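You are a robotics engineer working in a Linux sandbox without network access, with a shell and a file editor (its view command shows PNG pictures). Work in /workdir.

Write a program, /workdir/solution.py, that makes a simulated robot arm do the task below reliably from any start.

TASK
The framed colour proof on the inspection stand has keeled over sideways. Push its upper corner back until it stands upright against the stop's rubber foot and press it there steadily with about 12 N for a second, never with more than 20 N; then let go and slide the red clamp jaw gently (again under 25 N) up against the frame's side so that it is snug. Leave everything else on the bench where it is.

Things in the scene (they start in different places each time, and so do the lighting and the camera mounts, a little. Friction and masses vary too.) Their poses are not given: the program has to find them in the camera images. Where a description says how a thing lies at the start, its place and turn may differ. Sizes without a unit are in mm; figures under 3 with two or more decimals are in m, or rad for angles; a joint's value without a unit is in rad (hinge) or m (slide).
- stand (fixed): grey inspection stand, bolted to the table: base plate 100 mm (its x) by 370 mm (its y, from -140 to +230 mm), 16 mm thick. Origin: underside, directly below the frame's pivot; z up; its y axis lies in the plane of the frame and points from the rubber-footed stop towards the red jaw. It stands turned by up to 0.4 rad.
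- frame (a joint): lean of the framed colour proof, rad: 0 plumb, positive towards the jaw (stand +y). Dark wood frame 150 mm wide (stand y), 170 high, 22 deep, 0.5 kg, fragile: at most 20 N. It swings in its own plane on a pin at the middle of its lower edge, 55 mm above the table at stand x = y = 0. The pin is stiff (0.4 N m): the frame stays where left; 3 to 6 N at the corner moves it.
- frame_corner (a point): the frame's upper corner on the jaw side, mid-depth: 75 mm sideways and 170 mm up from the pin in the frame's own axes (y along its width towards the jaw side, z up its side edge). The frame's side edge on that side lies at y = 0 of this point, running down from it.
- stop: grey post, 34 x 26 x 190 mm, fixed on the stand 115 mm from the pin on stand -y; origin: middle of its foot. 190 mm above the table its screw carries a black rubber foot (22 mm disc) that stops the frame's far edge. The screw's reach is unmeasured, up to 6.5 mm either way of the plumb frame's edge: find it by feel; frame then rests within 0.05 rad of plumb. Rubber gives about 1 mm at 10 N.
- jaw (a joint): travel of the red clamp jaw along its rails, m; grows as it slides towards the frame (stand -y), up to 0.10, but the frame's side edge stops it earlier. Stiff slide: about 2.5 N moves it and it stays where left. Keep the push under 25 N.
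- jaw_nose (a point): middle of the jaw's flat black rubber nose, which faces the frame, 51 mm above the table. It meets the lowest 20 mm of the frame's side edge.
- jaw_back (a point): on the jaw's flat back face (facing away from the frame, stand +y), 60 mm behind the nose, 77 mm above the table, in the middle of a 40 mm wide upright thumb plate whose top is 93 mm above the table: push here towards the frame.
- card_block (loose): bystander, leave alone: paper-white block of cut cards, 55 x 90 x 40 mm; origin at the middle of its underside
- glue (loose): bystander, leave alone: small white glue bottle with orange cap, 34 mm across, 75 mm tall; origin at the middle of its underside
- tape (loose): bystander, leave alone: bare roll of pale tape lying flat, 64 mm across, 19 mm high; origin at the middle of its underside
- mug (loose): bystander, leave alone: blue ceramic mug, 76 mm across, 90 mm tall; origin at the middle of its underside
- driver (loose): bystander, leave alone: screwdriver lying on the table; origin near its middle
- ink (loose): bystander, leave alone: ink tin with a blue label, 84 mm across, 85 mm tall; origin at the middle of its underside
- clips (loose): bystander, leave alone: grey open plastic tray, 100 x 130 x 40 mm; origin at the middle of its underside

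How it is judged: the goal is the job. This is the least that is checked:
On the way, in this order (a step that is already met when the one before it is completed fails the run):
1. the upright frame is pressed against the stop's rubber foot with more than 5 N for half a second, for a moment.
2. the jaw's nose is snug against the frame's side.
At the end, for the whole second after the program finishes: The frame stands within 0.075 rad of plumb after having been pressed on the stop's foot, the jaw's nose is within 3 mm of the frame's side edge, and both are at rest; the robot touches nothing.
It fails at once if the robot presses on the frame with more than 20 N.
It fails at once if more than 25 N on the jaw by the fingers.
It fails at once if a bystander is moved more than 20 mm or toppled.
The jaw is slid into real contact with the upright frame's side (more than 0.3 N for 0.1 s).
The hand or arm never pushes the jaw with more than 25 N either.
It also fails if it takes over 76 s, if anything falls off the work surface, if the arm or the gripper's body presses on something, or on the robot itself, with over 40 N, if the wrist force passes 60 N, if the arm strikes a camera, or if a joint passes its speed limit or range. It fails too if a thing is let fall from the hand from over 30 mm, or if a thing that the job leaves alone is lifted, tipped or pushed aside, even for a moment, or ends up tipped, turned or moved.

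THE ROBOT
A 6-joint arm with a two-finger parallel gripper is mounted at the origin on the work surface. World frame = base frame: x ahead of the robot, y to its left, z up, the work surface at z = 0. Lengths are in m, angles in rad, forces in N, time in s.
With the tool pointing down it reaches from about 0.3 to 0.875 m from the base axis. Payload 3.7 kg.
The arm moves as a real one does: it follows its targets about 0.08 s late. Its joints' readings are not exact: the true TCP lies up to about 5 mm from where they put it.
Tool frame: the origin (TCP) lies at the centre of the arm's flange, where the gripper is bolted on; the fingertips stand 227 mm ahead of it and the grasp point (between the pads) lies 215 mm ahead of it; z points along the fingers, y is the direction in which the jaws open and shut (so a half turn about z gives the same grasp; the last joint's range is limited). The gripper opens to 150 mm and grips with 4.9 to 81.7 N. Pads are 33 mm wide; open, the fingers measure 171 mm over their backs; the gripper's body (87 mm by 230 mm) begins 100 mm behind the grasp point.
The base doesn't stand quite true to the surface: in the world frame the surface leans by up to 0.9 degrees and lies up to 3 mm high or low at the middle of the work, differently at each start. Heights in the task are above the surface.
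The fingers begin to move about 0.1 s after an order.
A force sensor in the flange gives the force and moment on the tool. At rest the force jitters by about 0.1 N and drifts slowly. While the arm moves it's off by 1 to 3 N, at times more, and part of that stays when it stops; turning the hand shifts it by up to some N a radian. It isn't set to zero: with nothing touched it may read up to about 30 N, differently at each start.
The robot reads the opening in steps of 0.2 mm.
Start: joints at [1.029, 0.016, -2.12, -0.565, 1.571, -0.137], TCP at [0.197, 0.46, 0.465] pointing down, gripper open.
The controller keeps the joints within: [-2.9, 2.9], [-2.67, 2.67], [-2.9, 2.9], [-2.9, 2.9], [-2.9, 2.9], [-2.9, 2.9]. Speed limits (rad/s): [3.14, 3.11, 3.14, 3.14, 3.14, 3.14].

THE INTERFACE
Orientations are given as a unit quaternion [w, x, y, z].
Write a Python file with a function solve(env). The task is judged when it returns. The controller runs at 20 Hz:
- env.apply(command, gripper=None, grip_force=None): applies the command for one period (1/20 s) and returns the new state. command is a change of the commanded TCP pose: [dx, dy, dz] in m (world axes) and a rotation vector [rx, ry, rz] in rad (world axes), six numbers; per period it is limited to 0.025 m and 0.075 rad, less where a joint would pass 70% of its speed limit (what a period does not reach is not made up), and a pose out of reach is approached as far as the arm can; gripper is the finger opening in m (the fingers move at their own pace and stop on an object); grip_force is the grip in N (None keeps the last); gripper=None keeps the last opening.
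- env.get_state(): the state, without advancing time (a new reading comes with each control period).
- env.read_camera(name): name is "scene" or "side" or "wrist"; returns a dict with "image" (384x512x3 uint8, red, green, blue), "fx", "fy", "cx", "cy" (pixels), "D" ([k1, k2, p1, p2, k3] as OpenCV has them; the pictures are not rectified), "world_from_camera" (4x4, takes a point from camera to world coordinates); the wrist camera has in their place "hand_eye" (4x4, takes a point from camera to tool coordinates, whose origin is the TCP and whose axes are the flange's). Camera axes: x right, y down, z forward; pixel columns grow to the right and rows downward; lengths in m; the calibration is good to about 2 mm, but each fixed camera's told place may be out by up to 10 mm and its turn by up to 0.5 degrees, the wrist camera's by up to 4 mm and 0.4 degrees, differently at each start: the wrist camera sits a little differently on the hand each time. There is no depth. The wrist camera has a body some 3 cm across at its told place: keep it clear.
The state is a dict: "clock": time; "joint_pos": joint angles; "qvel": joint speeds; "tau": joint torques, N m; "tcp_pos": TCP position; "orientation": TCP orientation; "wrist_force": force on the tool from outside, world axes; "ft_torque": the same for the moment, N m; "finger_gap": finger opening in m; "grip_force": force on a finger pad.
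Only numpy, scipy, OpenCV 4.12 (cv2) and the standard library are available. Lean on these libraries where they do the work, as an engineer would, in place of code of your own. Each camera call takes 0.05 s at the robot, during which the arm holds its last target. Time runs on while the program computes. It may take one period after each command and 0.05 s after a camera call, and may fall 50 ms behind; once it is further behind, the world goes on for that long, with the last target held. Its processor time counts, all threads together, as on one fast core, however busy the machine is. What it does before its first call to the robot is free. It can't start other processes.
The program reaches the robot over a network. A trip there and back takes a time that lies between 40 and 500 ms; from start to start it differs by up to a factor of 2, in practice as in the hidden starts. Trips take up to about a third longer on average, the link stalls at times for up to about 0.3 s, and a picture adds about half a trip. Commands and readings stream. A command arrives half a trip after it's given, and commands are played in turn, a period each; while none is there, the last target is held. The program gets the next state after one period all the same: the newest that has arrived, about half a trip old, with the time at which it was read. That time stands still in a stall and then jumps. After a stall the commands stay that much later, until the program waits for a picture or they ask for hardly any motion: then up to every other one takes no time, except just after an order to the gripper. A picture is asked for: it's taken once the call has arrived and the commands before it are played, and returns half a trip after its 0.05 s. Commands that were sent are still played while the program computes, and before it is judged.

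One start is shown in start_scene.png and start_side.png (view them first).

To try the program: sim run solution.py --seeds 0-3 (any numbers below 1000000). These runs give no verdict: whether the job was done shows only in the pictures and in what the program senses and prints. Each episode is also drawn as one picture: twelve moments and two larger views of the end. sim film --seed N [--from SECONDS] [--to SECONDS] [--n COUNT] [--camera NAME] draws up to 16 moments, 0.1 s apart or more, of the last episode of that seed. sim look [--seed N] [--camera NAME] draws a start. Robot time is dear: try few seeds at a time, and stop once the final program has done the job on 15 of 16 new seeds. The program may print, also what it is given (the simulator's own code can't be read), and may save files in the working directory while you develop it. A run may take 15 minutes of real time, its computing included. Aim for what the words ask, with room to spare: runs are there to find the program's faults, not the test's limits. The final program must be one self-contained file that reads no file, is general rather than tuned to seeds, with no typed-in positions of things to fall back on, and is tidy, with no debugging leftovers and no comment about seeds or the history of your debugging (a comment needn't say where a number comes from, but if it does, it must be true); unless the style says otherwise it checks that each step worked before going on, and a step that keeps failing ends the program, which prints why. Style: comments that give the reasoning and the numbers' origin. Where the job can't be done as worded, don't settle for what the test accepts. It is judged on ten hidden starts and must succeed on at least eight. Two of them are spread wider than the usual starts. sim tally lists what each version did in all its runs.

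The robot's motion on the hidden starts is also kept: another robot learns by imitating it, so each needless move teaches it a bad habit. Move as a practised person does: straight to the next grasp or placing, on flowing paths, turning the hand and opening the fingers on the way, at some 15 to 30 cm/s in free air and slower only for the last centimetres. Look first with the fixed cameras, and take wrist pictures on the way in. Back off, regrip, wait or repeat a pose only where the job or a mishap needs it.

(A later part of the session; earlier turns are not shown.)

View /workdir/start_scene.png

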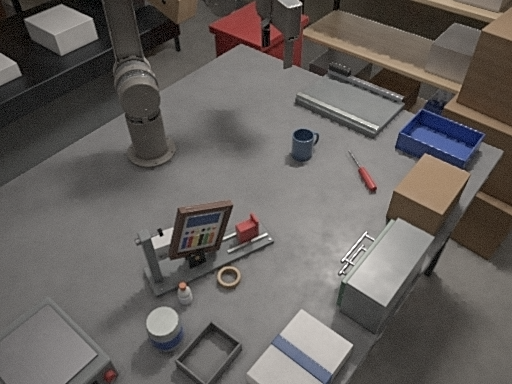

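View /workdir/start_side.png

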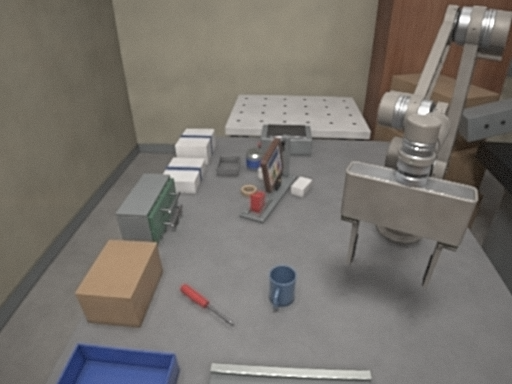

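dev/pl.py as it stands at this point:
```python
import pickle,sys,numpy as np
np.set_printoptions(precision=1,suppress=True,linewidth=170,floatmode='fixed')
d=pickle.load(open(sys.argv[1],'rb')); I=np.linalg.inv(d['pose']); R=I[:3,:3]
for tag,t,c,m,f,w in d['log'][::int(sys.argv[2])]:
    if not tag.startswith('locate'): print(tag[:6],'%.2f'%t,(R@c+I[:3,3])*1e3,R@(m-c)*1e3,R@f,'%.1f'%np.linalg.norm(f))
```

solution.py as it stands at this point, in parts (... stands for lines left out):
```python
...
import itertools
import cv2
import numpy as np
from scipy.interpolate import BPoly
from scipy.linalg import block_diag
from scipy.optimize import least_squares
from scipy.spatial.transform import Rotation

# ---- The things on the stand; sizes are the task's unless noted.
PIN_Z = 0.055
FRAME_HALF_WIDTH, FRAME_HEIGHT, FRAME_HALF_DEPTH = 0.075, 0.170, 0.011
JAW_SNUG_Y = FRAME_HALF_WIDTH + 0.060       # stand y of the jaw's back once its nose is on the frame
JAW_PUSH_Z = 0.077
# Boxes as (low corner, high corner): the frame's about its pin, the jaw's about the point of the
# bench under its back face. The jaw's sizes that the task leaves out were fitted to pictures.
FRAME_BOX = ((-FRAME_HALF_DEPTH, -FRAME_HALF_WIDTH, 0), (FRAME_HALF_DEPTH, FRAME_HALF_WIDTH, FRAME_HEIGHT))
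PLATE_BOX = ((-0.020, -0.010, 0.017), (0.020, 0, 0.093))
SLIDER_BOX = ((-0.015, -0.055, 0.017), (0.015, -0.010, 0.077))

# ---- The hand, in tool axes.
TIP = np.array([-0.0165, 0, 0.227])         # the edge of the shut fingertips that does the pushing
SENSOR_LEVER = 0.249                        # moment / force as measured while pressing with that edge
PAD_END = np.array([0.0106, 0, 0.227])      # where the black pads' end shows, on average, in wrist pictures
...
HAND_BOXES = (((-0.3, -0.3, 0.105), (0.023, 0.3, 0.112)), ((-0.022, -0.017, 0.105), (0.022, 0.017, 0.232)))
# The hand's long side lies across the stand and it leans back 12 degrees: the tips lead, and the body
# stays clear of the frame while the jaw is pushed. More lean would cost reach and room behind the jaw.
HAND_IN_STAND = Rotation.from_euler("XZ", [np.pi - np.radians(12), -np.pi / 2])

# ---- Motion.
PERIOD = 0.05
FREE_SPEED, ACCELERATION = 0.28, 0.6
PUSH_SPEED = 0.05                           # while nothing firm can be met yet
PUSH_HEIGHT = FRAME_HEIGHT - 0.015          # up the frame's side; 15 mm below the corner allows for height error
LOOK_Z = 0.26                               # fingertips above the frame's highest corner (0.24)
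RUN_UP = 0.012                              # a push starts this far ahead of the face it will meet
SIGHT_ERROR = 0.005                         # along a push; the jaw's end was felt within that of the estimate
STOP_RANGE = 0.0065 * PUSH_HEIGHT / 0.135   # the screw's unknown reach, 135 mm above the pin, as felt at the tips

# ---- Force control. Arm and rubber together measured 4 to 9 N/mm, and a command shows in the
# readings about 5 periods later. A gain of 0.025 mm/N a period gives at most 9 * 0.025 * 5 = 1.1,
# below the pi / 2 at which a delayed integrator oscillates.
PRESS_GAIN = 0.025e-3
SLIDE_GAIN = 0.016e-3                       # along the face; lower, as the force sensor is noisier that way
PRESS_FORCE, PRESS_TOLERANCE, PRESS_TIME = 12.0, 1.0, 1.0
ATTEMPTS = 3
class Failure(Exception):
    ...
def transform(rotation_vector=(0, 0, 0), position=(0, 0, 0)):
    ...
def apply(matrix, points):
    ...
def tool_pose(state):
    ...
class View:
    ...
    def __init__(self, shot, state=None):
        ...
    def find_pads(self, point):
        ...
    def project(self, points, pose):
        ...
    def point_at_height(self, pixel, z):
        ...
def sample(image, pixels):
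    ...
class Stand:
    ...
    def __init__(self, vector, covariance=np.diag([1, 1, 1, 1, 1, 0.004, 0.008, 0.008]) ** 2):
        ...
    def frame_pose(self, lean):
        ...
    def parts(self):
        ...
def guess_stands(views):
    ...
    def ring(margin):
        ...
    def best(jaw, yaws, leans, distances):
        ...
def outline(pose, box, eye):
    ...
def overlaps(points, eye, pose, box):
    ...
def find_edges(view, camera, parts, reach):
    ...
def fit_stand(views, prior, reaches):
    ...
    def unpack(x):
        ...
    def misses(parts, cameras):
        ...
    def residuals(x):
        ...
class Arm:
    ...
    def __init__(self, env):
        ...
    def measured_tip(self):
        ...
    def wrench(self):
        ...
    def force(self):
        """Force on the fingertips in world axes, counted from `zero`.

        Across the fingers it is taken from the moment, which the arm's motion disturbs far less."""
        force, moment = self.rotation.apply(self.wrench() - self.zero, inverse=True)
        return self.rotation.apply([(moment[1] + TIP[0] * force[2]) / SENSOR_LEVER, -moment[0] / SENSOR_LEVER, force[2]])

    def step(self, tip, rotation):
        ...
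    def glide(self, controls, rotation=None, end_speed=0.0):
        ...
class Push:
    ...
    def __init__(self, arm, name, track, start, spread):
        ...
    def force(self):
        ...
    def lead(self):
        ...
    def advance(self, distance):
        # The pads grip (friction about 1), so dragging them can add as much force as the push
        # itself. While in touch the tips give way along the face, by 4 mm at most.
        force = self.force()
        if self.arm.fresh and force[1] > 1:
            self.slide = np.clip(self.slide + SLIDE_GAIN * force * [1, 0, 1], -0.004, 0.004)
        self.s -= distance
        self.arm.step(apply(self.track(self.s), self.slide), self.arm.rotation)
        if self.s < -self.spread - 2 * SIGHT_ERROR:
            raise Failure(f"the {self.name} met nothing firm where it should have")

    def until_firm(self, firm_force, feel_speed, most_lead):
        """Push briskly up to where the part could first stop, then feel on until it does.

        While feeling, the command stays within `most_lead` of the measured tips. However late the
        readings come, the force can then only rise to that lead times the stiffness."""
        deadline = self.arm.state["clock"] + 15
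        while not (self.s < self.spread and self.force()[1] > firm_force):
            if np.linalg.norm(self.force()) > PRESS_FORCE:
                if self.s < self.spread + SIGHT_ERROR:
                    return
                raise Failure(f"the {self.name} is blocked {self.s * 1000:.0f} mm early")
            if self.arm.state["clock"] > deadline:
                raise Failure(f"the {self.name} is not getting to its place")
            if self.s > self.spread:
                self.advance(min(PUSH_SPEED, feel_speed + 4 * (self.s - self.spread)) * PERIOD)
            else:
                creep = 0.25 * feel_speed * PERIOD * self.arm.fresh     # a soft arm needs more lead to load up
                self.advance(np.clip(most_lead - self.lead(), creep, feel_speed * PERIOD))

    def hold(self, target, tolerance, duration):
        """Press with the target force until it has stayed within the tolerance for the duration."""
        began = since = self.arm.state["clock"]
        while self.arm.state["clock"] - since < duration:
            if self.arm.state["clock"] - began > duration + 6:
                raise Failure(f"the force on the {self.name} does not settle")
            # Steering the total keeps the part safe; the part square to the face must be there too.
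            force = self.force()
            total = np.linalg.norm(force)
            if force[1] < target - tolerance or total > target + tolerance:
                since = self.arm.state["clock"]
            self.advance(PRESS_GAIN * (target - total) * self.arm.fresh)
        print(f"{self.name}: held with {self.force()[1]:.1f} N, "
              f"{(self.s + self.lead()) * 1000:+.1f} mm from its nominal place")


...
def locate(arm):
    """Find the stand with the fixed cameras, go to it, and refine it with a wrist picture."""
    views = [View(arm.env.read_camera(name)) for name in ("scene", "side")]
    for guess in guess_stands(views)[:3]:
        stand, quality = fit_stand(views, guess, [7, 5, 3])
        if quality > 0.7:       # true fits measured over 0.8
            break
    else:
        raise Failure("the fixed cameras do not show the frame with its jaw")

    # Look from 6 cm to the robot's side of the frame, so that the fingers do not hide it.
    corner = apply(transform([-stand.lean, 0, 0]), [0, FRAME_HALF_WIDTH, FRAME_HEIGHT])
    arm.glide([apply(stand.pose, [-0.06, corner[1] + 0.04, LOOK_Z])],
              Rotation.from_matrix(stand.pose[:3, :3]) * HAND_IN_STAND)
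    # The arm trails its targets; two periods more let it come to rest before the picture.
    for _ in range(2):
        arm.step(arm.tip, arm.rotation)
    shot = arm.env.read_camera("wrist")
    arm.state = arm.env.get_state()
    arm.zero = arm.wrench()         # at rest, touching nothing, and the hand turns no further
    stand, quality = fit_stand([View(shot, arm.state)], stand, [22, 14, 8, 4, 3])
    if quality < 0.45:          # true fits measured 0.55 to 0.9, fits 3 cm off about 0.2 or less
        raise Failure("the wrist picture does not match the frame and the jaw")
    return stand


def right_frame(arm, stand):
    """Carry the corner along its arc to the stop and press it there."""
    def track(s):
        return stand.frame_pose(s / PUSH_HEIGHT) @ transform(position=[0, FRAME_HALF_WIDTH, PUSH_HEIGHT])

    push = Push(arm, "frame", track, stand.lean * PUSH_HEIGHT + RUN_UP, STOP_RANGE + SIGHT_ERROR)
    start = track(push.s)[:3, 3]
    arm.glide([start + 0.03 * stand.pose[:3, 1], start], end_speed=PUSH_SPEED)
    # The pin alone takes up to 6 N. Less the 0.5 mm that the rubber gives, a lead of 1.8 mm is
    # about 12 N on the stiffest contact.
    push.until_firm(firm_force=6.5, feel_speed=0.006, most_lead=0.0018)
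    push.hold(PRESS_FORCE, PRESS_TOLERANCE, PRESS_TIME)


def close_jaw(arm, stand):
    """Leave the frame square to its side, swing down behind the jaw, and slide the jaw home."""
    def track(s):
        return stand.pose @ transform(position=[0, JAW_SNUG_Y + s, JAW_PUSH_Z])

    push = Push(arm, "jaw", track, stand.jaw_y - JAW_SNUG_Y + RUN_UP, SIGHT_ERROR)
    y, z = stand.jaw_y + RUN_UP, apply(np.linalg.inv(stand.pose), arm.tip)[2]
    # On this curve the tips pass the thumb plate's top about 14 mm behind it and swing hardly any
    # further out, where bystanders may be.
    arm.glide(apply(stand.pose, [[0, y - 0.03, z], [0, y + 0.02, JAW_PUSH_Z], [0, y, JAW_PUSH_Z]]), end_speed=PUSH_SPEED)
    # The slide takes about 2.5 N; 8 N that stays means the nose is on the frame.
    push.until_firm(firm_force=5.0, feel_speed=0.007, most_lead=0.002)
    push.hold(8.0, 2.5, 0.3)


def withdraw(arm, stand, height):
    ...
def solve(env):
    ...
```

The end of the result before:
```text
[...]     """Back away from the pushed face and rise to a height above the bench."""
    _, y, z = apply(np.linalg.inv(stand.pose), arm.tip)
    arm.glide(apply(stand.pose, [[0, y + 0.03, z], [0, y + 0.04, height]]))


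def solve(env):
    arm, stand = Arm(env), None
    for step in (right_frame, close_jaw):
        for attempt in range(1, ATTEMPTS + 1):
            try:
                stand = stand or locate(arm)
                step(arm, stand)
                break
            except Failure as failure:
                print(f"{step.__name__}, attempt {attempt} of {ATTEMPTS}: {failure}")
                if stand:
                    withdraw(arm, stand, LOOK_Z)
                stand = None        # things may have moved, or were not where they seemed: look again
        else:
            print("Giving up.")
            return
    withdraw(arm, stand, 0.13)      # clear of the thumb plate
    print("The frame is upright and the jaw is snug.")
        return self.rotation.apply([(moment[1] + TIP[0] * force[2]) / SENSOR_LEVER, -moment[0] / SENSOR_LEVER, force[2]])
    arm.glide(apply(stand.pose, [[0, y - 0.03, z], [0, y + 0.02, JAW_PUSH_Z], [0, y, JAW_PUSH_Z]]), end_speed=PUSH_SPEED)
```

```bash
cd /workdir; python3 - <<'E'
s=open('solution.py').read()
def rep(a,b):
    global s
    assert s.count(a)==1,a
    s=s.replace(a,b)
rep("        return self.rotation.apply([(moment[1] + TIP[0] * force[2]) / SENSOR_LEVER, -moment[0] / SENSOR_LEVER, force[2]])","        force[:2] = (moment[1] + TIP[0] * force[2]) / SENSOR_LEVER, -moment[0] / SENSOR_LEVER\n        return self.rotation.apply(force)")
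rep("[0, y, JAW_PUSH_Z]]), end_speed","[0, y, JAW_PUSH_Z]]),\n              end_speed")
rep("if quality > 0.7:       # true fits measured over 0.8","if quality > 0.65:      # true fits measured about 0.8 and more")
rep("JAW_PUSH_Z = 0.077\n","JAW_PUSH_Z = 0.077                          # the middle of its thumb plate\n")
rep("FREE_SPEED, ACCELERATION = 0.28, 0.6\n","FREE_SPEED, ACCELERATION = 0.28, 0.6        # an unhurried hand's pace in free air\n")
open('solution.py','w').write(s)
E
sim run solution.py --seeds 2000-2007 | grep -v -e printed
```

```text
seed 2000: ran (16.4 s)
  peaks (forces smoothed over 0.04 s; joint_speed as a share of its limit): {'wrist_N': 12.19, 'joint_speed': 0.29}
    frame: held with 12.1 N, -2.8 mm from its nominal place
    jaw: held with 7.2 N, -1.1 mm from its nominal place
    The frame is upright and the jaw is snug.
seed 2001: ran (17.03 s)
  peaks (forces smoothed over 0.04 s; joint_speed as a share of its limit): {'wrist_N': 11.99, 'joint_speed': 0.33}
    frame: held with 11.9 N, -1.4 mm from its nominal place
    jaw: held with 6.1 N, -0.3 mm from its nominal place
    The frame is upright and the jaw is snug.
seed 2002: ran (17.93 s)
  peaks (forces smoothed over 0.04 s; joint_speed as a share of its limit): {'wrist_N': 11.89, 'joint_speed': 0.2}
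    frame: held with 11.9 N, -4.0 mm from its nominal place
    jaw: held with 8.2 N, +0.8 mm from its nominal place
    The frame is upright and the jaw is snug.
seed 2003: ran (18.17 s)
  peaks (forces smoothed over 0.04 s; joint_speed as a share of its limit): {'wrist_N': 12.06, 'joint_speed': 0.37}
    frame: held with 11.9 N, -7.1 mm from its nominal place
    jaw: held with 6.6 N, -2.8 mm from its nominal place
    The frame is upright and the jaw is snug.
seed 2004: ran (18.57 s, 0.12 s of it while the program computed)
  peaks (forces smoothed over 0.04 s; joint_speed as a share of its limit): {'wrist_N': 11.99, 'joint_speed': 0.31}
    frame: held with 11.9 N, -8.6 mm from its nominal place
    jaw: held with 6.7 N, -1.7 mm from its nominal place
    The frame is upright and the jaw is snug.
seed 2005: ran (16.88 s, 0.1 s of it while the program computed)
  peaks (forces smoothed over 0.04 s; joint_speed as a share of its limit): {'wrist_N': 13.59, 'joint_speed': 0.33}
    frame: held with 12.0 N, -1.9 mm from its nominal place
    jaw: held with 6.0 N, -2.4 mm from its nominal place
    The frame is upright and the jaw is snug.
seed 2006: ran (15.87 s, 0.05 s of it while the program computed)
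  peaks (forces smoothed over 0.04 s; joint_speed as a share of its limit): {'wrist_N': 12.19, 'joint_speed': 0.22}
    frame: held with 11.7 N, +7.4 mm from its nominal place
    jaw: held with 7.4 N, +0.9 mm from its nominal place
    The frame is upright and the jaw is snug.
seed 2007: ran (17.27 s, 0.05 s of it while the program computed)
  peaks (forces smoothed over 0.04 s; joint_speed as a share of its limit): {'wrist_N': 12.11, 'joint_speed': 0.26}
    frame: held with 12.0 N, -1.8 mm from its nominal place
    jaw: held with 7.0 N, -2.7 mm from its nominal place
    The frame is upright and the jaw is snug.
seed 2000 drawn, picture: /workdir/pics/film_50_2000.png
seed 2001 drawn, picture: /workdir/pics/film_50_2001.png
seed 2002 drawn, picture: /workdir/pics/film_50_2002.png
seed 2003 drawn, picture: /workdir/pics/film_50_2003.png
seed 2004 drawn, picture: /workdir/pics/film_50_2004.png
seed 2005 drawn, picture: /workdir/pics/film_50_2005.png
seed 2006 drawn, picture: /workdir/pics/film_50_2006.png
seed 2007 drawn, picture: /workdir/pics/film_50_2007.png
8 run
```

```bash
cd /workdir; sim run solution.py --seeds 2008-2015 | grep -v -e printed -e drawn; python3 - <<'E'
import cv2,glob,numpy as np
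T=[]
for s in range(2000,2016):
    im=cv2.imread(glob.glob('/workdir/pics/film_*_%d.png'%s)[0])
    a=im[60:200,70:230]; b=im[450+60:450+200,900+70:900+230]
    t=cv2.resize(np.hstack([a,b]),None,fx=1.55,fy=1.55,interpolation=cv2.INTER_CUBIC); cv2.putText(t,str(s),(3,15),0,.5,(0,255,255)); T.append(t)
cv2.imwrite('/workdir/dev/m.png',np.vstack([np.hstack(T[i:i+4]) for i in range(0,16,4)]))
E
sim film --seed 2002 --from 17.5 --to 17.9 --n 1 --camera scene; sim film --seed 2006 --from 15.5 --to 15.8 --n 1 --camera scene; sim tally | tail -8
```

View /workdir/dev/m.png

```text
seed 2008: ran (16.31 s)
  peaks (forces smoothed over 0.04 s; joint_speed as a share of its limit): {'wrist_N': 16.1, 'joint_speed': 0.19}
    frame: held with 11.4 N, +2.0 mm from its nominal place
    jaw: held with 8.8 N, -1.9 mm from its nominal place
    The frame is upright and the jaw is snug.
seed 2009: ran (15.62 s, 0.13 s of it while the program computed)
  peaks (forces smoothed over 0.04 s; joint_speed as a share of its limit): {'wrist_N': 11.91, 'joint_speed': 0.24}
    frame: held with 11.9 N, -2.2 mm from its nominal place
    jaw: held with 7.8 N, +3.1 mm from its nominal place
    The frame is upright and the jaw is snug.
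seed 2010: ran (18.78 s)
  peaks (forces smoothed over 0.04 s; joint_speed as a share of its limit): {'wrist_N': 11.94, 'joint_speed': 0.21}
    frame: held with 11.8 N, -5.7 mm from its nominal place
    jaw: held with 7.7 N, -5.6 mm from its nominal place
    The frame is upright and the jaw is snug.
seed 2011: ran (17.86 s)
  peaks (forces smoothed over 0.04 s; joint_speed as a share of its limit): {'wrist_N': 12.02, 'joint_speed': 0.22}
    frame: held with 11.7 N, -5.6 mm from its nominal place
    jaw: held with 8.0 N, -3.2 mm from its nominal place
    The frame is upright and the jaw is snug.
seed 2012: ran (15.6 s, 0.09 s of it while the program computed)
  peaks (forces smoothed over 0.04 s; joint_speed as a share of its limit): {'wrist_N': 11.9, 'joint_speed': 0.28}
    frame: held with 11.8 N, +3.3 mm from its nominal place
    jaw: held with 8.8 N, -1.7 mm from its nominal place
    The frame is upright and the jaw is snug.
seed 2013: ran (19.7 s, 0.05 s of it while the program computed)
  peaks (forces smoothed over 0.04 s; joint_speed as a share of its limit): {'wrist_N': 12.21, 'joint_speed': 0.32}
    frame: held with 11.6 N, -7.5 mm from its nominal place
    jaw: held with 6.5 N, -8.2 mm from its nominal place
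    The frame is upright and the jaw is snug.
seed 2014: ran (14.75 s, 0.05 s of it while the program computed)
  peaks (forces smoothed over 0.04 s; joint_speed as a share of its limit): {'wrist_N': 11.83, 'joint_speed': 0.25}
    frame: held with 11.7 N, +6.8 mm from its nominal place
    jaw: held with 7.8 N, +1.7 mm from its nominal place
    The frame is upright and the jaw is snug.
seed 2015: ran (17.44 s)
  peaks (forces smoothed over 0.04 s; joint_speed as a share of its limit): {'wrist_N': 12.31, 'joint_speed': 0.35}
    frame: held with 12.0 N, -6.5 mm from its nominal place
    jaw: held with 8.3 N, -2.7 mm from its nominal place
    The frame is upright and the jaw is snug.
8 run
picture: /workdir/pics/part_2_2002.png
picture: /workdir/pics/part_3_2006.png
version 3, dev/try0.py: 2 runs, on seeds 0-1; peak wrist force 17 N, highest fall 0 mm, largest shift of a thing to be left alone 0 mm
version 4, dev/try1.py: 4 runs, on seeds 0-1,6,11; peak wrist force 17 N, highest fall 0 mm, largest shift of a thing to be left alone 0 mm
version 5, dev/logged.py: 4 runs, on seeds 0-1,6,11; peak wrist force 13 N, highest fall 0 mm, largest shift of a thing to be left alone 0 mm
version 6, dev/logged.py: 5 runs, on seeds 110,119,124,135,139; peak wrist force 12 N, highest fall 0 mm, largest shift of a thing to be left alone 0 mm
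version 7, dev/lookonly.py: 9 runs, on seeds 0-1,6,11,110,119,124,135,139; peak wrist force 3 N, highest fall 0 mm, largest shift of a thing to be left alone 0 mm
version 8, dev/fault.py: 1 runs, on seeds 3; peak wrist force 12 N, highest fall 0 mm, largest shift of a thing to be left alone 0 mm
version 9, dev/logged.py: 3 runs, on seeds 110,114,135; peak wrist force 12 N, highest fall 0 mm, largest shift of a thing to be left alone 0 mm
version 10, solution.py as it stands: 16 runs, on seeds 2000-2015; peak wrist force 16 N, highest fall 0 mm, largest shift of a thing to be left alone 0 mm
```

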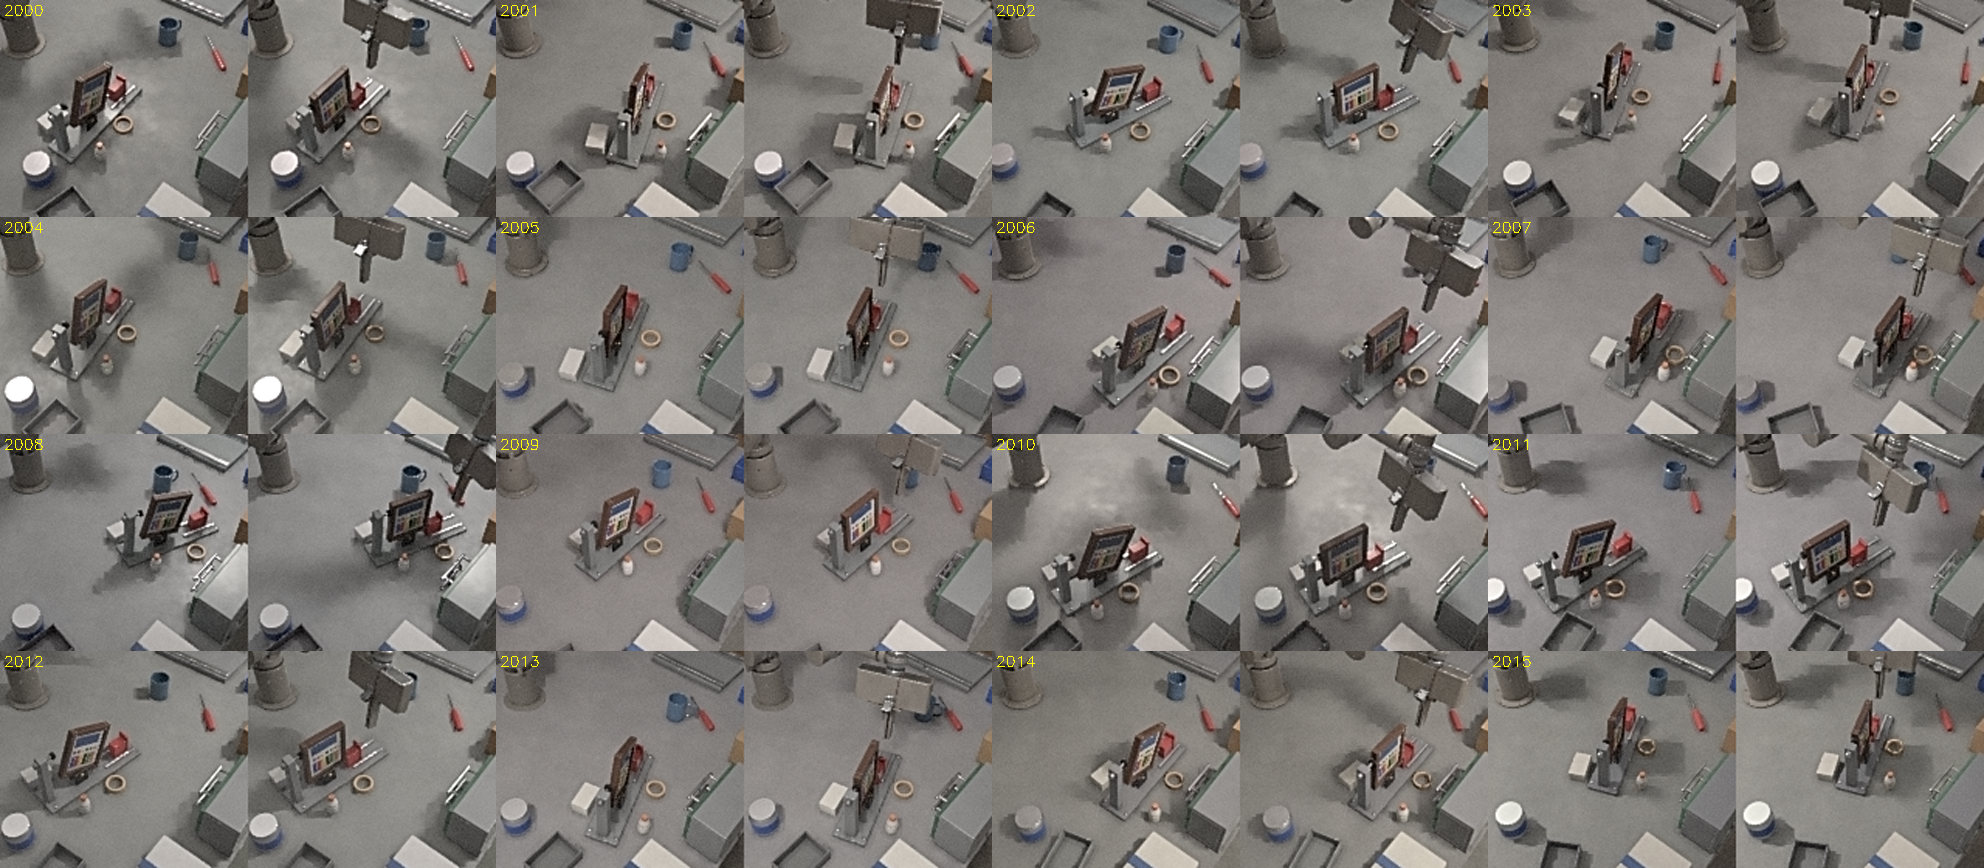

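```bash
cd /workdir; rm -f dev/data/log_*; cat solution.py dev/tail.py > dev/logged.py; sim run dev/logged.py --seeds 2008; python3 dev/pl.py dev/data/log_*.pkl 1 | awk '{n++; if ($NF>5.5 || n%6==0) print}' | head -120
```

View /workdir/pics/part_2_2002.png

```text
seed 2008: ran (16.66 s, 0.05 s of it while the program computed)
  peaks (forces smoothed over 0.04 s; joint_speed as a share of its limit): {'wrist_N': 15.91, 'joint_speed': 0.19}
  printed:
    fit 2 [0.6044, 0.0734, -0.38, 0.2488, 0.1897, -0.0009] 0.98
    fit 1 [0.5976, 0.0725, -0.3805, 0.2479, 0.1893, 0.0019] 0.82
    frame: held with 11.3 N, +2.0 mm from its nominal place
    jaw: held with 8.8 N, -1.9 mm from its nominal place
    The frame is upright and the jaw is snug.
    locate@0.4 solve@2.5 right_frame@2.9 until_firm@3.7 hold@6.8 close_jaw@9.4 until_firm@10.6 hold@13.7 withdraw@14.4
    end lean 0.025 jaw 0.1330 q 0.96
seed 2008 drawn, picture: /workdir/pics/film_59_2008.png
1 run
right_ 3.03 [-48.6 157.3 247.4] [-6.3  0.9  9.6] [-0.1 -0.1 -0.1] 0.2
right_ 3.33 [-15.9 146.4 200.6] [-23.1   9.7  33.5] [-0.2  0.1  0.1] 0.3
right_ 3.63 [  0.0 120.6 177.9] [-5.5 14.7  4.0] [ 0.2 -0.3 -1.7] 1.7
until_ 3.92 [  0.0 108.2 189.0] [ 0.3  8.2 -6.8] [ 0.0 -0.3 -0.6] 0.7
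until_ 4.22 [  0.1  94.8 198.7] [ 0.3  9.9 -5.1] [ 2.4  3.2 -1.0] 4.1
until_ 4.53 [  0.3  88.2 202.9] [ 0.1  3.8 -1.0] [0.7 4.3 1.9] 4.7
until_ 4.63 [  0.3  87.3 203.5] [ 0.1  2.7 -0.4] [0.2 4.8 3.1] 5.7
until_ 4.68 [  0.3  87.0 203.7] [ 0.1  2.3 -0.3] [0.2 4.8 2.9] 5.6
until_ 4.72 [  0.3  86.9 203.8] [ 0.1  1.9 -0.1] [0.0 5.1 3.4] 6.1
until_ 4.78 [  0.3  86.9 203.9] [0.1 1.5 0.1] [0.1 4.9 3.4] 5.9
until_ 4.83 [  0.3  86.6 204.2] [0.1 1.4 0.0] [0.1 4.8 3.1] 5.7
until_ 4.93 [  0.3  86.0 204.6] [ 0.1  1.5 -0.2] [0.2 4.7 2.9] 5.6
until_ 4.98 [  0.3  85.8 204.8] [ 0.0  1.6 -0.3] [0.2 4.9 3.2] 5.9
until_ 5.03 [  0.3  85.6 204.9] [ 0.0  1.5 -0.3] [0.2 4.9 3.6] 6.1
until_ 5.08 [  0.3  85.4 205.2] [ 0.0  1.5 -0.3] [0.2 4.7 3.0] 5.6
until_ 5.13 [  0.3  85.1 205.4] [ 0.0  1.4 -0.3] [0.4 4.5 2.6] 5.2
until_ 5.32 [  0.3  84.0 206.2] [ 0.0  1.5 -0.6] [0.2 4.6 3.1] 5.6
until_ 5.42 [  0.3  83.4 206.6] [-0.0  1.3 -0.6] [0.2 4.6 3.0] 5.5
until_ 5.73 [  0.3  81.7 207.9] [-0.0  1.1 -0.7] [0.2 4.1 2.4] 4.7
until_ 6.03 [  0.4  79.9 209.0] [-0.1  1.0 -0.8] [0.5 3.4 1.2] 3.7
until_ 6.33 [  0.4  78.1 210.0] [-0.2  1.0 -0.8] [0.5 2.6 0.0] 2.6
until_ 6.63 [  0.5  76.3 210.8] [-0.2  1.1 -0.8] [ 0.8  3.4 -2.8] 4.5
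until_ 6.68 [  0.5  76.0 210.9] [-0.3  1.3 -0.8] [ 2.6  5.2 -4.4] 7.3
until_ 6.73 [  0.5  75.7 211.0] [-0.4  1.5 -0.8] [ 4.2  6.9 -6.0] 10.0
hold/a 6.78 [  0.6  75.6 210.9] [-0.5  1.5 -0.7] [ 5.5  8.4 -6.7] 12.1
hold/a 6.83 [  0.7  75.6 210.8] [-0.6  1.4 -0.5] [ 7.2 10.0 -8.1] 14.7
hold/a 6.88 [  0.8  75.7 210.7] [-0.8  1.3 -0.3] [ 7.7 11.0 -8.9] 16.1
hold/a 6.92 [  0.9  75.8 210.5] [-0.9  1.2 -0.1] [ 7.8 11.5 -9.0] 16.5
hold/a 6.98 [  1.0  75.9 210.3] [-1.0  1.1  0.1] [ 7.1 11.2 -8.5] 15.7
hold/a 6.99 [  1.2  76.0 210.1] [-1.1  1.0  0.3] [ 6.9 11.3 -8.3] 15.7
hold/a 6.99 [  1.3  76.1 209.9] [-1.2  0.9  0.4] [ 6.9 11.3 -8.3] 15.7
hold/a 6.99 [  1.3  76.1 209.9] [-1.2  0.9  0.4] [ 6.9 11.3 -8.3] 15.7
hold/a 7.17 [  1.3  76.1 209.9] [-1.2  0.9  0.5] [ 5.8 10.3 -8.7] 14.7
hold/a 7.23 [  1.4  76.2 209.8] [-1.3  0.8  0.6] [ 5.6 10.1 -8.7] 14.5
hold/a 7.28 [  1.5  76.2 209.6] [-1.4  0.8  0.8] [ 5.5 10.1 -8.7] 14.4
hold/a 7.33 [  1.5  76.3 209.4] [-1.5  0.7  1.0] [ 4.9  9.7 -8.1] 13.5
hold/a 7.38 [  1.6  76.3 209.3] [-1.5  0.7  1.0] [ 3.8  9.1 -5.8] 11.4
hold/a 7.43 [  1.7  76.3 209.2] [-1.5  0.7  1.1] [ 3.3  8.8 -5.3] 10.8
hold/a 7.47 [  1.7  76.3 209.1] [-1.6  0.8  1.2] [ 2.8  8.4 -4.8] 10.1
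hold/a 7.53 [  1.8  76.2 209.1] [-1.6  0.8  1.2] [ 1.4  7.9 -2.7] 8.5
hold/a 7.58 [  1.8  76.1 209.1] [-1.6  1.0  1.1] [ 0.1  7.3 -1.3] 7.5
hold/a 7.63 [  1.8  76.0 209.1] [-1.5  1.1  1.0] [-1.0  7.0  0.2] 7.1
hold/a 7.67 [  1.8  75.9 209.2] [-1.5  1.2  0.9] [-1.7  6.5  0.6] 6.7
hold/a 7.72 [  1.8  75.8 209.3] [-1.4  1.4  0.8] [-2.0  6.3  0.6] 6.6
hold/a 7.78 [  1.7  75.6 209.3] [-1.4  1.5  0.8] [-2.2  6.5  0.6] 6.9
hold/a 7.83 [  1.7  75.5 209.4] [-1.3  1.6  0.7] [-2.6  6.9  0.5] 7.4
hold/a 7.88 [  1.6  75.4 209.5] [-1.3  1.7  0.6] [-2.9  7.2  0.7] 7.8
hold/a 7.92 [  1.6  75.3 209.5] [-1.2  1.8  0.6] [-3.0  7.2  0.8] 7.8
hold/a 7.98 [  1.6  75.2 209.6] [-1.2  1.9  0.5] [-2.9  7.7  1.7] 8.4
hold/a 8.03 [  1.5  75.1 209.7] [-1.1  2.0  0.4] [-3.1  7.8  2.0] 8.6
hold/a 8.07 [  1.5  75.0 209.7] [-1.1  2.1  0.3] [-3.2  8.0  2.5] 9.0
hold/a 8.12 [  1.4  74.9 209.8] [-1.1  2.2  0.2] [-2.7  8.3  2.0] 9.0
hold/a 8.18 [  1.4  74.9 209.9] [-1.1  2.2  0.2] [-1.7  9.1  1.0] 9.3
hold/a 8.23 [  1.3  74.8 209.9] [-1.1  2.3  0.2] [-0.7  9.6 -0.0] 9.6
hold/a 8.28 [  1.3  74.7 210.0] [-1.1  2.3  0.2] [-0.1 10.1 -0.8] 10.2
hold/a 8.33 [  1.3  74.7 210.0] [-1.1  2.4  0.2] [ 0.7 10.8 -1.2] 10.9
hold/a 8.38 [  1.3  74.7 210.0] [-1.1  2.4  0.2] [ 1.0 11.0 -1.7] 11.1
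hold/a 8.43 [  1.4  74.6 209.9] [-1.1  2.4  0.2] [ 1.3 11.4 -2.0] 11.7
hold/a 8.48 [  1.4  74.6 209.9] [-1.2  2.4  0.3] [ 1.4 11.5 -2.1] 11.8
hold/a 8.53 [  1.4  74.6 209.9] [-1.2  2.4  0.3] [ 1.5 11.6 -2.0] 11.9
hold/a 8.58 [  1.4  74.6 209.9] [-1.2  2.4  0.3] [ 1.3 11.6 -2.0] 11.8
hold/a 8.63 [  1.4  74.6 209.8] [-1.2  2.4  0.4] [ 1.1 11.6 -1.8] 11.8
hold/a 8.68 [  1.5  74.6 209.8] [-1.2  2.4  0.4] [ 1.1 11.4 -2.0] 11.6
hold/a 8.73 [  1.5  74.6 209.8] [-1.2  2.4  0.4] [ 0.9 11.4 -1.8] 11.6
hold/a 8.78 [  1.5  74.6 209.7] [-1.3  2.4  0.4] [ 0.7 11.4 -1.5] 11.5
hold/a 8.82 [  1.5  74.6 209.7] [-1.3  2.4  0.4] [ 0.7 11.5 -1.4] 11.6
hold/a 8.88 [  1.5  74.6 209.7] [-1.3  2.4  0.5] [ 0.5 11.4 -1.4] 11.5
hold/a 8.93 [  1.5  74.6 209.7] [-1.3  2.5  0.5] [ 0.4 11.4 -1.3] 11.5
hold/a 8.98 [  1.5  74.5 209.7] [-1.3  2.5  0.5] [ 0.2 11.3 -1.1] 11.4
hold/a 9.03 [  1.5  74.5 209.7] [-1.3  2.5  0.5] [ 0.1 11.4 -1.0] 11.4
hold/a 9.07 [  1.5  74.5 209.7] [-1.3  2.5  0.5] [ 0.1 11.4 -0.8] 11.4
hold/a 9.13 [  1.5  74.5 209.6] [-1.3  2.5  0.5] [-0.1 11.4 -0.7] 11.4
hold/a 9.18 [  1.5  74.5 209.6] [-1.3  2.5  0.5] [-0.2 11.4 -0.6] 11.4
hold/a 9.22 [  1.5  74.5 209.6] [-1.3  2.6  0.5] [-0.3 11.3 -0.3] 11.3
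hold/a 9.28 [  1.5  74.5 209.6] [-1.3  2.6  0.5] [-0.4 11.3 -0.2] 11.3
hold/a 9.32 [  1.5  74.4 209.6] [-1.2  2.6  0.5] [-0.4 11.3 -0.2] 11.3
hold/a 9.38 [  1.5  74.4 209.6] [-1.2  2.6  0.5] [-0.5 11.3 -0.2] 11.3
close_ 9.42 [  1.5  75.1 209.6] [-1.2  1.9  0.5] [-0.5 11.4  0.2] 11.5
close_ 9.48 [  1.5  77.3 209.6] [-1.2 -0.3  0.5] [-0.6 11.4  0.2] 11.4
close_ 9.53 [  1.4  80.9 209.5] [-1.1 -3.8  0.7] [-0.6 11.3  0.4] 11.4
close_ 9.58 [  1.3  85.9 209.0] [-1.1 -8.8  1.1] [-0.8 10.9 -0.1] 11.0
close_ 9.62 [  1.2  92.3 208.1] [ -0.9 -15.1   2.0] [-1.8  5.8 -1.8] 6.4
close_ 9.93 [  0.5 151.6 178.2] [  1.7 -42.1  26.5] [-0.1 -0.2  0.4] 0.4
close_ 10.23 [  0.1 197.7 114.0] [  0.6 -25.2  42.0] [0.0 0.2 0.2] 0.2
close_ 10.53 [  0.0 201.3  77.0] [-0.5  2.1 16.9] [-0.1 -0.0 -0.8] 0.9
until_ 10.83 [  0.0 186.3  77.0] [-0.7  9.4 -0.7] [-0.1 -0.1 -0.8] 0.8
until_ 11.13 [  0.0 171.3  77.0] [ 0.2 10.1  1.1] [0.3 2.4 0.7] 2.5
until_ 11.43 [  0.0 156.3  77.1] [0.2 9.7 0.5] [-0.3  2.6  2.9] 3.9
until_ 11.73 [ -0.0 143.7  77.4] [0.1 7.0 0.1] [0.1 2.5 2.4] 3.4
until_ 11.88 [  0.0 139.7  77.5] [0.0 5.1 0.0] [0.2 2.3 1.8] 2.9
until_ 12.33 [  0.0 138.8  77.6] [-0.0  1.6 -0.0] [0.5 2.4 1.0] 2.6
until_ 12.63 [  0.1 136.8  77.7] [-0.1  1.7 -0.1] [0.6 2.6 0.4] 2.7
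until_ 12.93 [  0.1 134.9  77.7] [-0.2  1.6 -0.0] [ 0.6  2.5 -0.3] 2.6
until_ 13.23 [  0.2 133.7  77.7] [-0.2  1.0  0.0] [ 0.1  2.4 -0.6] 2.4
until_ 13.52 [  0.2 132.0  77.6] [-0.1  1.8  0.1] [-0.5  2.6 -0.6] 2.7
until_ 13.63 [  0.1 131.5  77.6] [-0.1  1.8  0.2] [-0.2  5.3 -2.3] 5.7
hold/a 13.68 [  0.1 131.4  77.5] [-0.2  1.8  0.2] [ 0.6  6.5 -3.0] 7.2
hold/a 13.73 [  0.1 131.4  77.5] [-0.2  1.8  0.3] [ 0.9  7.0 -3.3] 7.8
hold/a 13.78 [  0.2 131.4  77.4] [-0.2  1.8  0.4] [ 1.3  7.5 -3.6] 8.4
hold/a 13.83 [  0.2 131.4  77.4] [-0.3  1.7  0.4] [ 1.7  8.3 -4.4] 9.5
hold/a 13.88 [  0.2 131.4  77.3] [-0.3  1.7  0.5] [ 2.1  9.1 -4.7] 10.5
hold/a 13.93 [  0.2 131.5  77.2] [-0.3  1.6  0.6] [ 2.1  9.6 -4.6] 10.8
hold/a 13.97 [  0.3 131.6  77.1] [-0.4  1.5  0.7] [ 2.0  9.3 -4.6] 10.6
hold/a 14.03 [  0.3 131.6  77.1] [-0.4  1.5  0.7] [ 1.8  9.3 -4.6] 10.5
hold/a 14.08 [  0.3 131.7  77.0] [-0.4  1.4  0.8] [ 1.8  9.2 -4.5] 10.4
hold/a 14.13 [  0.4 131.7  76.9] [-0.4  1.3  0.9] [ 1.7  9.0 -4.7] 10.3
hold/a 14.18 [  0.4 131.8  76.9] [-0.5  1.3  1.0] [ 1.7  9.0 -4.6] 10.3
hold/a 14.23 [  0.4 131.9  76.8] [-0.5  1.2  1.0] [ 1.6  9.0 -4.7] 10.3
hold/a 14.28 [  0.4 131.9  76.7] [-0.5  1.2  1.1] [ 1.6  9.0 -4.6] 10.2
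hold/a 14.32 [  0.5 132.0  76.6] [-0.5  1.1  1.2] [ 1.5  8.9 -4.8] 10.2
hold/a 14.38 [  0.5 132.0  76.6] [-0.6  1.1  1.3] [ 1.5  8.8 -4.8] 10.1
withdr 14.43 [  0.5 132.8  76.6] [-0.5  0.3  1.3] [ 1.4  8.8 -4.7] 10.1
withdr 14.47 [  0.4 135.0  76.7] [-0.5 -1.9  1.1] [ 1.3  8.7 -4.7] 10.0
withdr 14.53 [  0.4 138.6  77.3] [-0.4 -5.5  0.5] [ 0.4  8.1 -3.3] 8.8
withdr 14.73 [  0.1 160.7  95.6] [  1.4 -22.4 -16.8] [-0.0 -0.2 -0.4] 0.5
withdr 15.03 [  0.0 171.9 129.3] [  0.7  -5.2 -20.5] [ 0.1 -0.1 -1.1] 1.1
```

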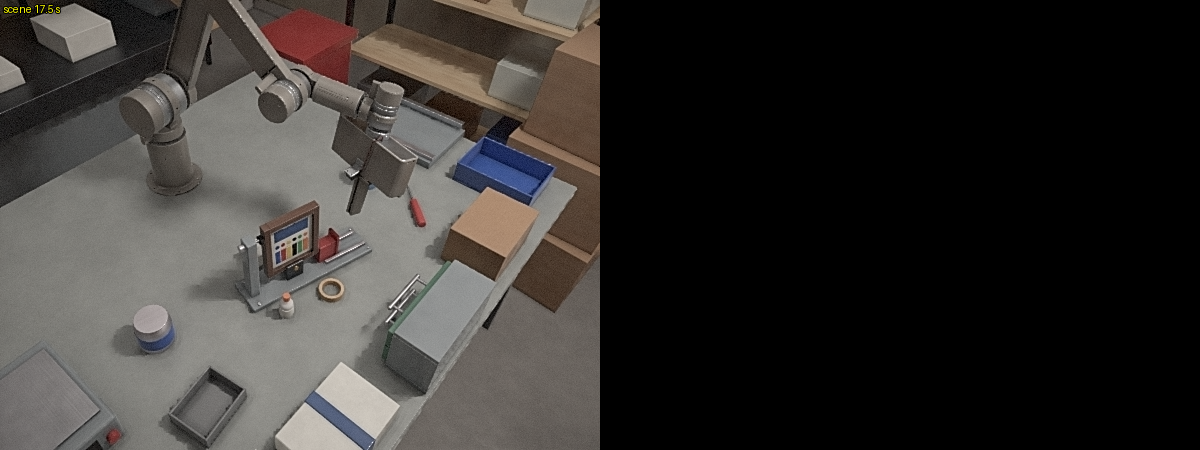

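```bash
cd /workdir; python3 - <<'E'
s=open('solution.py').read()
def rep(a,b):
    global s
    assert s.count(a)==1,a
    s=s.replace(a,b)
rep('''        while not (self.s < self.spread and self.force()[1] > firm_force):
            if np.linalg.norm(self.force()) > PRESS_FORCE:
                if self.s < self.spread + SIGHT_ERROR:
                    return
                raise''','''        while True:
            # With the arm stretched out, friction builds up as fast as the push, so the total is watched.
            # A false alarm does no harm: hold() pushes on until the force is really there.
            total = np.linalg.norm(self.force())
            if total > firm_force and self.s < self.spread:
                return
            if total > PRESS_FORCE:
                if self.s < self.spread + SIGHT_ERROR:
                    return
                raise''')
rep("began > duration + 6:","began > duration + 10:")
rep('''    # The pin alone takes up to 6 N. Less the 0.5 mm that the rubber gives, a lead of 1.8 mm is
    # about 12 N on the stiffest contact.
    push.until_firm(firm_force=6.5, feel_speed=0.006, most_lead=0.0018)''','''    # The pin alone takes up to 6 N. At 5 mm/s about 1 mm is still under way when the stop is felt:
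    # 9 N more on the stiffest contact. A late link can stretch that no further than the lead allows.
    push.until_firm(firm_force=6.5, feel_speed=0.005, most_lead=0.0016)''')
rep("# along a push; the jaw's end was felt within that of the estimate","# along a push; the jaw's end was felt up to 3 mm early, or 8 mm late")
rep("if self.s < -self.spread - 2 * SIGHT_ERROR:","if self.s < -self.spread - 2 * SIGHT_ERROR:     # feeling on a little further is harmless")
open('solution.py','w').write(s)
E
awk 'length>120' solution.py; sim run solution.py --seeds 2008 | grep -v -e printed -e drawn;  sim run solution.py --seeds 3000-3007 | grep -v -e printed -e drawn
```

```text
seed 2008: ran (17.26 s)
  peaks (forces smoothed over 0.04 s; joint_speed as a share of its limit): {'wrist_N': 14.3, 'joint_speed': 0.19}
    frame: held with 11.1 N, +2.0 mm from its nominal place
    jaw: held with 6.3 N, -1.8 mm from its nominal place
    The frame is upright and the jaw is snug.
1 run
seed 3000: ran (18.25 s, 0.11 s of it while the program computed)
  peaks (forces smoothed over 0.04 s; joint_speed as a share of its limit): {'wrist_N': 12.22, 'joint_speed': 0.2}
    frame: held with 11.9 N, -5.7 mm from its nominal place
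    jaw: held with 8.2 N, -0.7 mm from its nominal place
    The frame is upright and the jaw is snug.
seed 3001: ran (15.7 s, 0.06 s of it while the program computed)
  peaks (forces smoothed over 0.04 s; joint_speed as a share of its limit): {'wrist_N': 12.15, 'joint_speed': 0.26}
    frame: held with 11.9 N, +2.8 mm from its nominal place
    jaw: held with 8.0 N, -0.4 mm from its nominal place
    The frame is upright and the jaw is snug.
seed 3002: ran (16.4 s, 0.06 s of it while the program computed)
  peaks (forces smoothed over 0.04 s; joint_speed as a share of its limit): {'wrist_N': 11.85, 'joint_speed': 0.23}
    frame: held with 11.8 N, +3.3 mm from its nominal place
    jaw: held with 7.8 N, -2.2 mm from its nominal place
    The frame is upright and the jaw is snug.
seed 3003: ran (16.26 s, 0.06 s of it while the program computed)
  peaks (forces smoothed over 0.04 s; joint_speed as a share of its limit): {'wrist_N': 12.69, 'joint_speed': 0.33}
    frame: held with 11.6 N, +3.8 mm from its nominal place
    jaw: held with 9.7 N, -0.4 mm from its nominal place
    The frame is upright and the jaw is snug.
seed 3004: ran (19.82 s, 0.05 s of it while the program computed)
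  peaks (forces smoothed over 0.04 s; joint_speed as a share of its limit): {'wrist_N': 11.97, 'joint_speed': 0.24}
    frame: held with 11.7 N, -8.7 mm from its nominal place
    jaw: held with 7.3 N, -4.4 mm from its nominal place
    The frame is upright and the jaw is snug.
seed 3005: ran (13.7 s, 0.05 s of it while the program computed)
  peaks (forces smoothed over 0.04 s; joint_speed as a share of its limit): {'wrist_N': 11.75, 'joint_speed': 0.3}
    frame: held with 11.7 N, +7.1 mm from its nominal place
    jaw: held with 8.0 N, +3.6 mm from its nominal place
    The frame is upright and the jaw is snug.
seed 3006: ran (15.96 s, 0.05 s of it while the program computed)
  peaks (forces smoothed over 0.04 s; joint_speed as a share of its limit): {'wrist_N': 11.95, 'joint_speed': 0.28}
    frame: held with 11.7 N, -0.6 mm from its nominal place
    jaw: held with 8.8 N, +1.0 mm from its nominal place
    The frame is upright and the jaw is snug.
seed 3007: ran (16.19 s, 0.05 s of it while the program computed)
  peaks (forces smoothed over 0.04 s; joint_speed as a share of its limit): {'wrist_N': 11.85, 'joint_speed': 0.29}
    frame: held with 11.6 N, +1.9 mm from its nominal place
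    jaw: held with 8.3 N, -2.5 mm from its nominal place
    The frame is upright and the jaw is snug.
8 run
```

```bash
cd /workdir; sed -i "s/felt up to 3 mm early, or 8 mm late/felt up to about 4 mm early or 8 late/" solution.py; sim run solution.py --seeds 3008-3015 | grep -v -e printed -e drawn; python3 - <<'E'
import cv2,glob,numpy as np
T=[]
for s in range(3000,3016):
    im=cv2.imread(glob.glob('/workdir/pics/film_*_%d.png'%s)[0])
    a=im[60:200,70:230]; b=im[450+60:450+200,900+70:900+230]
    t=cv2.resize(np.hstack([a,b]),None,fx=1.55,fy=1.55,interpolation=cv2.INTER_CUBIC); cv2.putText(t,str(s),(3,15),0,.5,(0,255,255)); T.append(t)
cv2.imwrite('/workdir/dev/m.png',np.vstack([np.hstack(T[i:i+4]) for i in range(0,16,4)]))
E
sim tally | tail -3
```

View /workdir/dev/m.png

```text
seed 3008: ran (16.25 s, 0.09 s of it while the program computed)
  peaks (forces smoothed over 0.04 s; joint_speed as a share of its limit): {'wrist_N': 12.14, 'joint_speed': 0.31}
    frame: held with 11.8 N, +2.1 mm from its nominal place
    jaw: held with 8.5 N, -2.0 mm from its nominal place
    The frame is upright and the jaw is snug.
seed 3009: ran (14.67 s, 0.05 s of it while the program computed)
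  peaks (forces smoothed over 0.04 s; joint_speed as a share of its limit): {'wrist_N': 11.7, 'joint_speed': 0.19}
    frame: held with 11.7 N, +8.0 mm from its nominal place
    jaw: held with 7.8 N, +2.4 mm from its nominal place
    The frame is upright and the jaw is snug.
seed 3010: ran (18.02 s)
  peaks (forces smoothed over 0.04 s; joint_speed as a share of its limit): {'wrist_N': 12.48, 'joint_speed': 0.22}
    frame: held with 12.0 N, -3.0 mm from its nominal place
    jaw: held with 8.2 N, -0.6 mm from its nominal place
    The frame is upright and the jaw is snug.
seed 3011: ran (19.39 s, 0.05 s of it while the program computed)
  peaks (forces smoothed over 0.04 s; joint_speed as a share of its limit): {'wrist_N': 12.19, 'joint_speed': 0.27}
    frame: held with 11.8 N, -8.6 mm from its nominal place
    jaw: held with 7.9 N, -2.7 mm from its nominal place
    The frame is upright and the jaw is snug.
seed 3012: ran (16.52 s, 0.05 s of it while the program computed)
  peaks (forces smoothed over 0.04 s; joint_speed as a share of its limit): {'wrist_N': 12.09, 'joint_speed': 0.25}
    frame: held with 11.9 N, +2.1 mm from its nominal place
    jaw: held with 8.5 N, -1.1 mm from its nominal place
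    The frame is upright and the jaw is snug.
seed 3013: ran (5.94 s)
  peaks (forces smoothed over 0.04 s; joint_speed as a share of its limit): {'wrist_N': 0.78, 'joint_speed': 0.21}
    right_frame, attempt 1 of 3: the wrist picture does not match the frame and the jaw
    right_frame, attempt 2 of 3: the wrist picture does not match the frame and the jaw
    right_frame, attempt 3 of 3: the wrist picture does not match the frame and the jaw
    Giving up.
seed 3014: ran (19.85 s, 0.1 s of it while the program computed)
  peaks (forces smoothed over 0.04 s; joint_speed as a share of its limit): {'wrist_N': 12.66, 'joint_speed': 0.36}
    frame: held with 11.8 N, -6.2 mm from its nominal place
    jaw: held with 5.3 N, -11.1 mm from its nominal place
    The frame is upright and the jaw is snug.
seed 3015: ran (16.33 s)
  peaks (forces smoothed over 0.04 s; joint_speed as a share of its limit): {'wrist_N': 12.12, 'joint_speed': 0.25}
    frame: held with 11.9 N, +3.7 mm from its nominal place
    jaw: held with 8.6 N, -0.9 mm from its nominal place
    The frame is upright and the jaw is snug.
8 run
version 11, dev/logged.py: 1 runs, on seeds 2008; peak wrist force 16 N, highest fall 0 mm, largest shift of a thing to be left alone 0 mm
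version 12, solution.py: 9 runs, on seeds 2008,3000-3007; peak wrist force 14 N, highest fall 0 mm, largest shift of a thing to be left alone 0 mm
version 13, solution.py as it stands: 8 runs, on seeds 3008-3015; peak wrist force 13 N, highest fall 0 mm, largest shift of a thing to be left alone 0 mm
```

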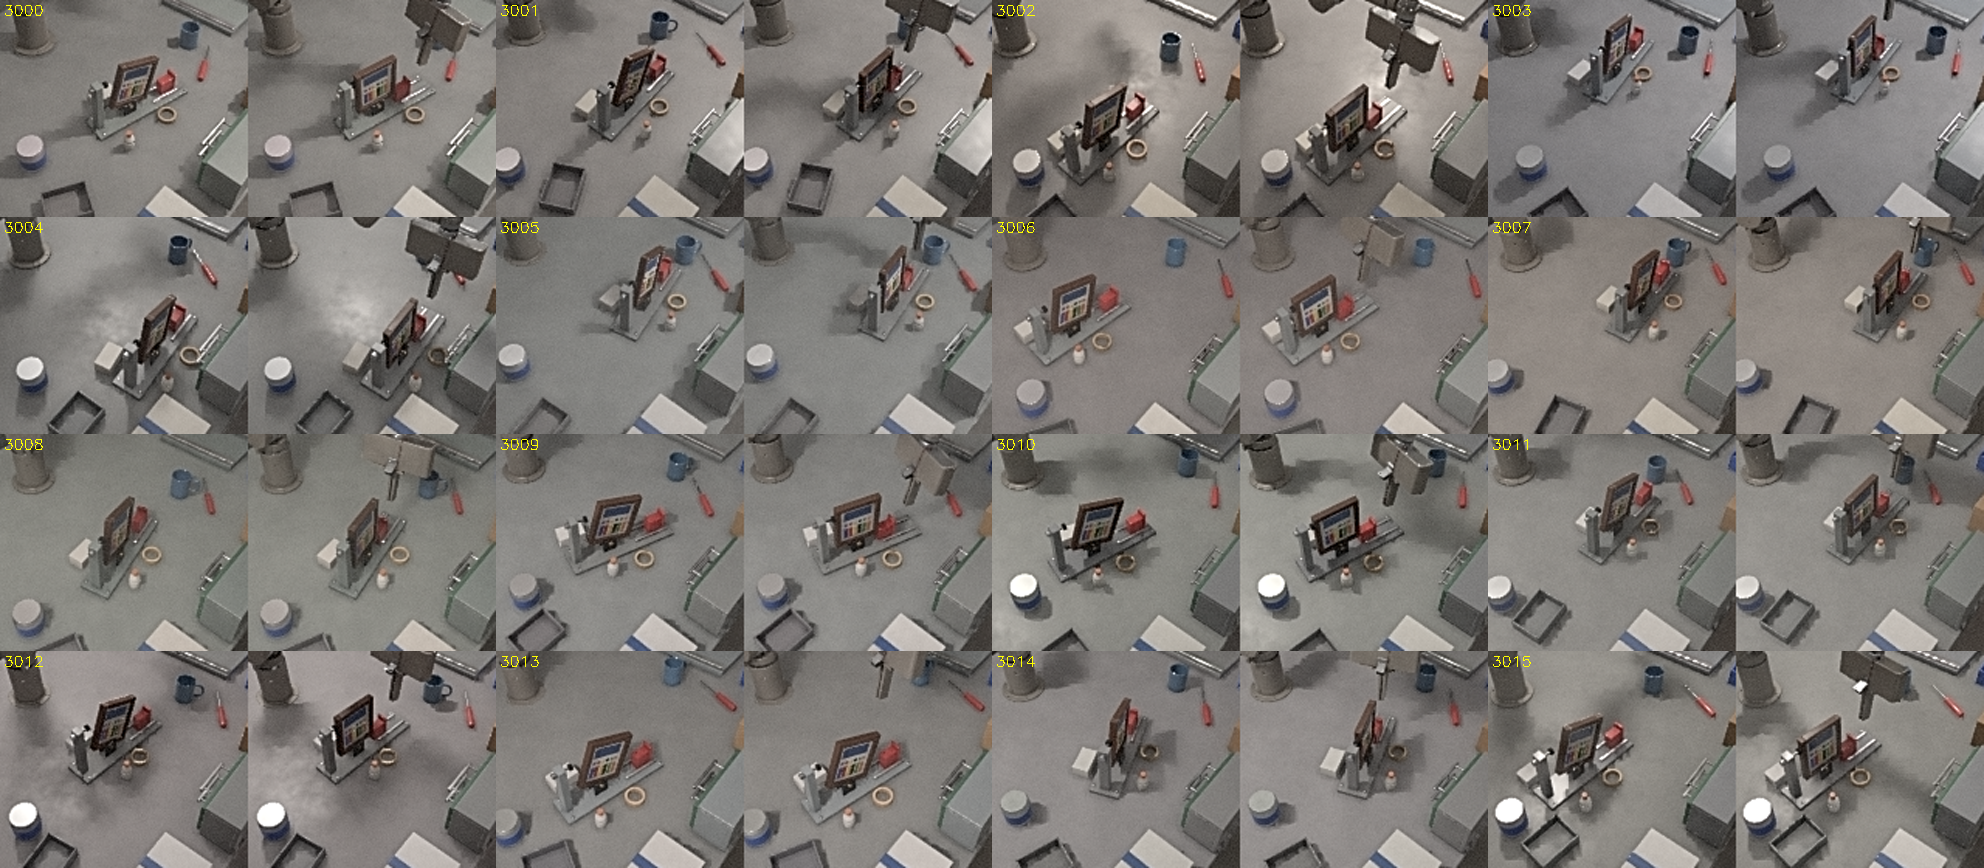

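```bash
cd /workdir; (cat solution.py; sed -n '/^import pickle/,$p' dev/lookonly.py) > dev/lo2.py; sim run dev/lo2.py --seeds 3013,3014,2013,2010,3005 | grep -v -e peaks -e printed -e drawn | tr '\n' ' '
```

```text
seed 3013: ran (5.05 s, 0.16 s of it while the program computed)     the wrist picture does not match the frame and the jaw     [ 0.0003 -0.      0.0001]     5517 seed 3014: ran (4.7 s, 0.12 s of it while the program computed)     [ 0.0002  0.0002 -0.0003]     4045 seed 2013: ran (4.94 s, 0.07 s of it while the program computed)     [ 0.0002 -0.0001  0.0004]     4940 seed 2010: ran (4.98 s, 0.06 s of it while the program computed)     [ 0.0002 -0.      0.0004]     5545 seed 3005: ran (4.28 s, 0.17 s of it while the program computed)     [ 0.0003  0.0001 -0.0002]     4488 5 run
```

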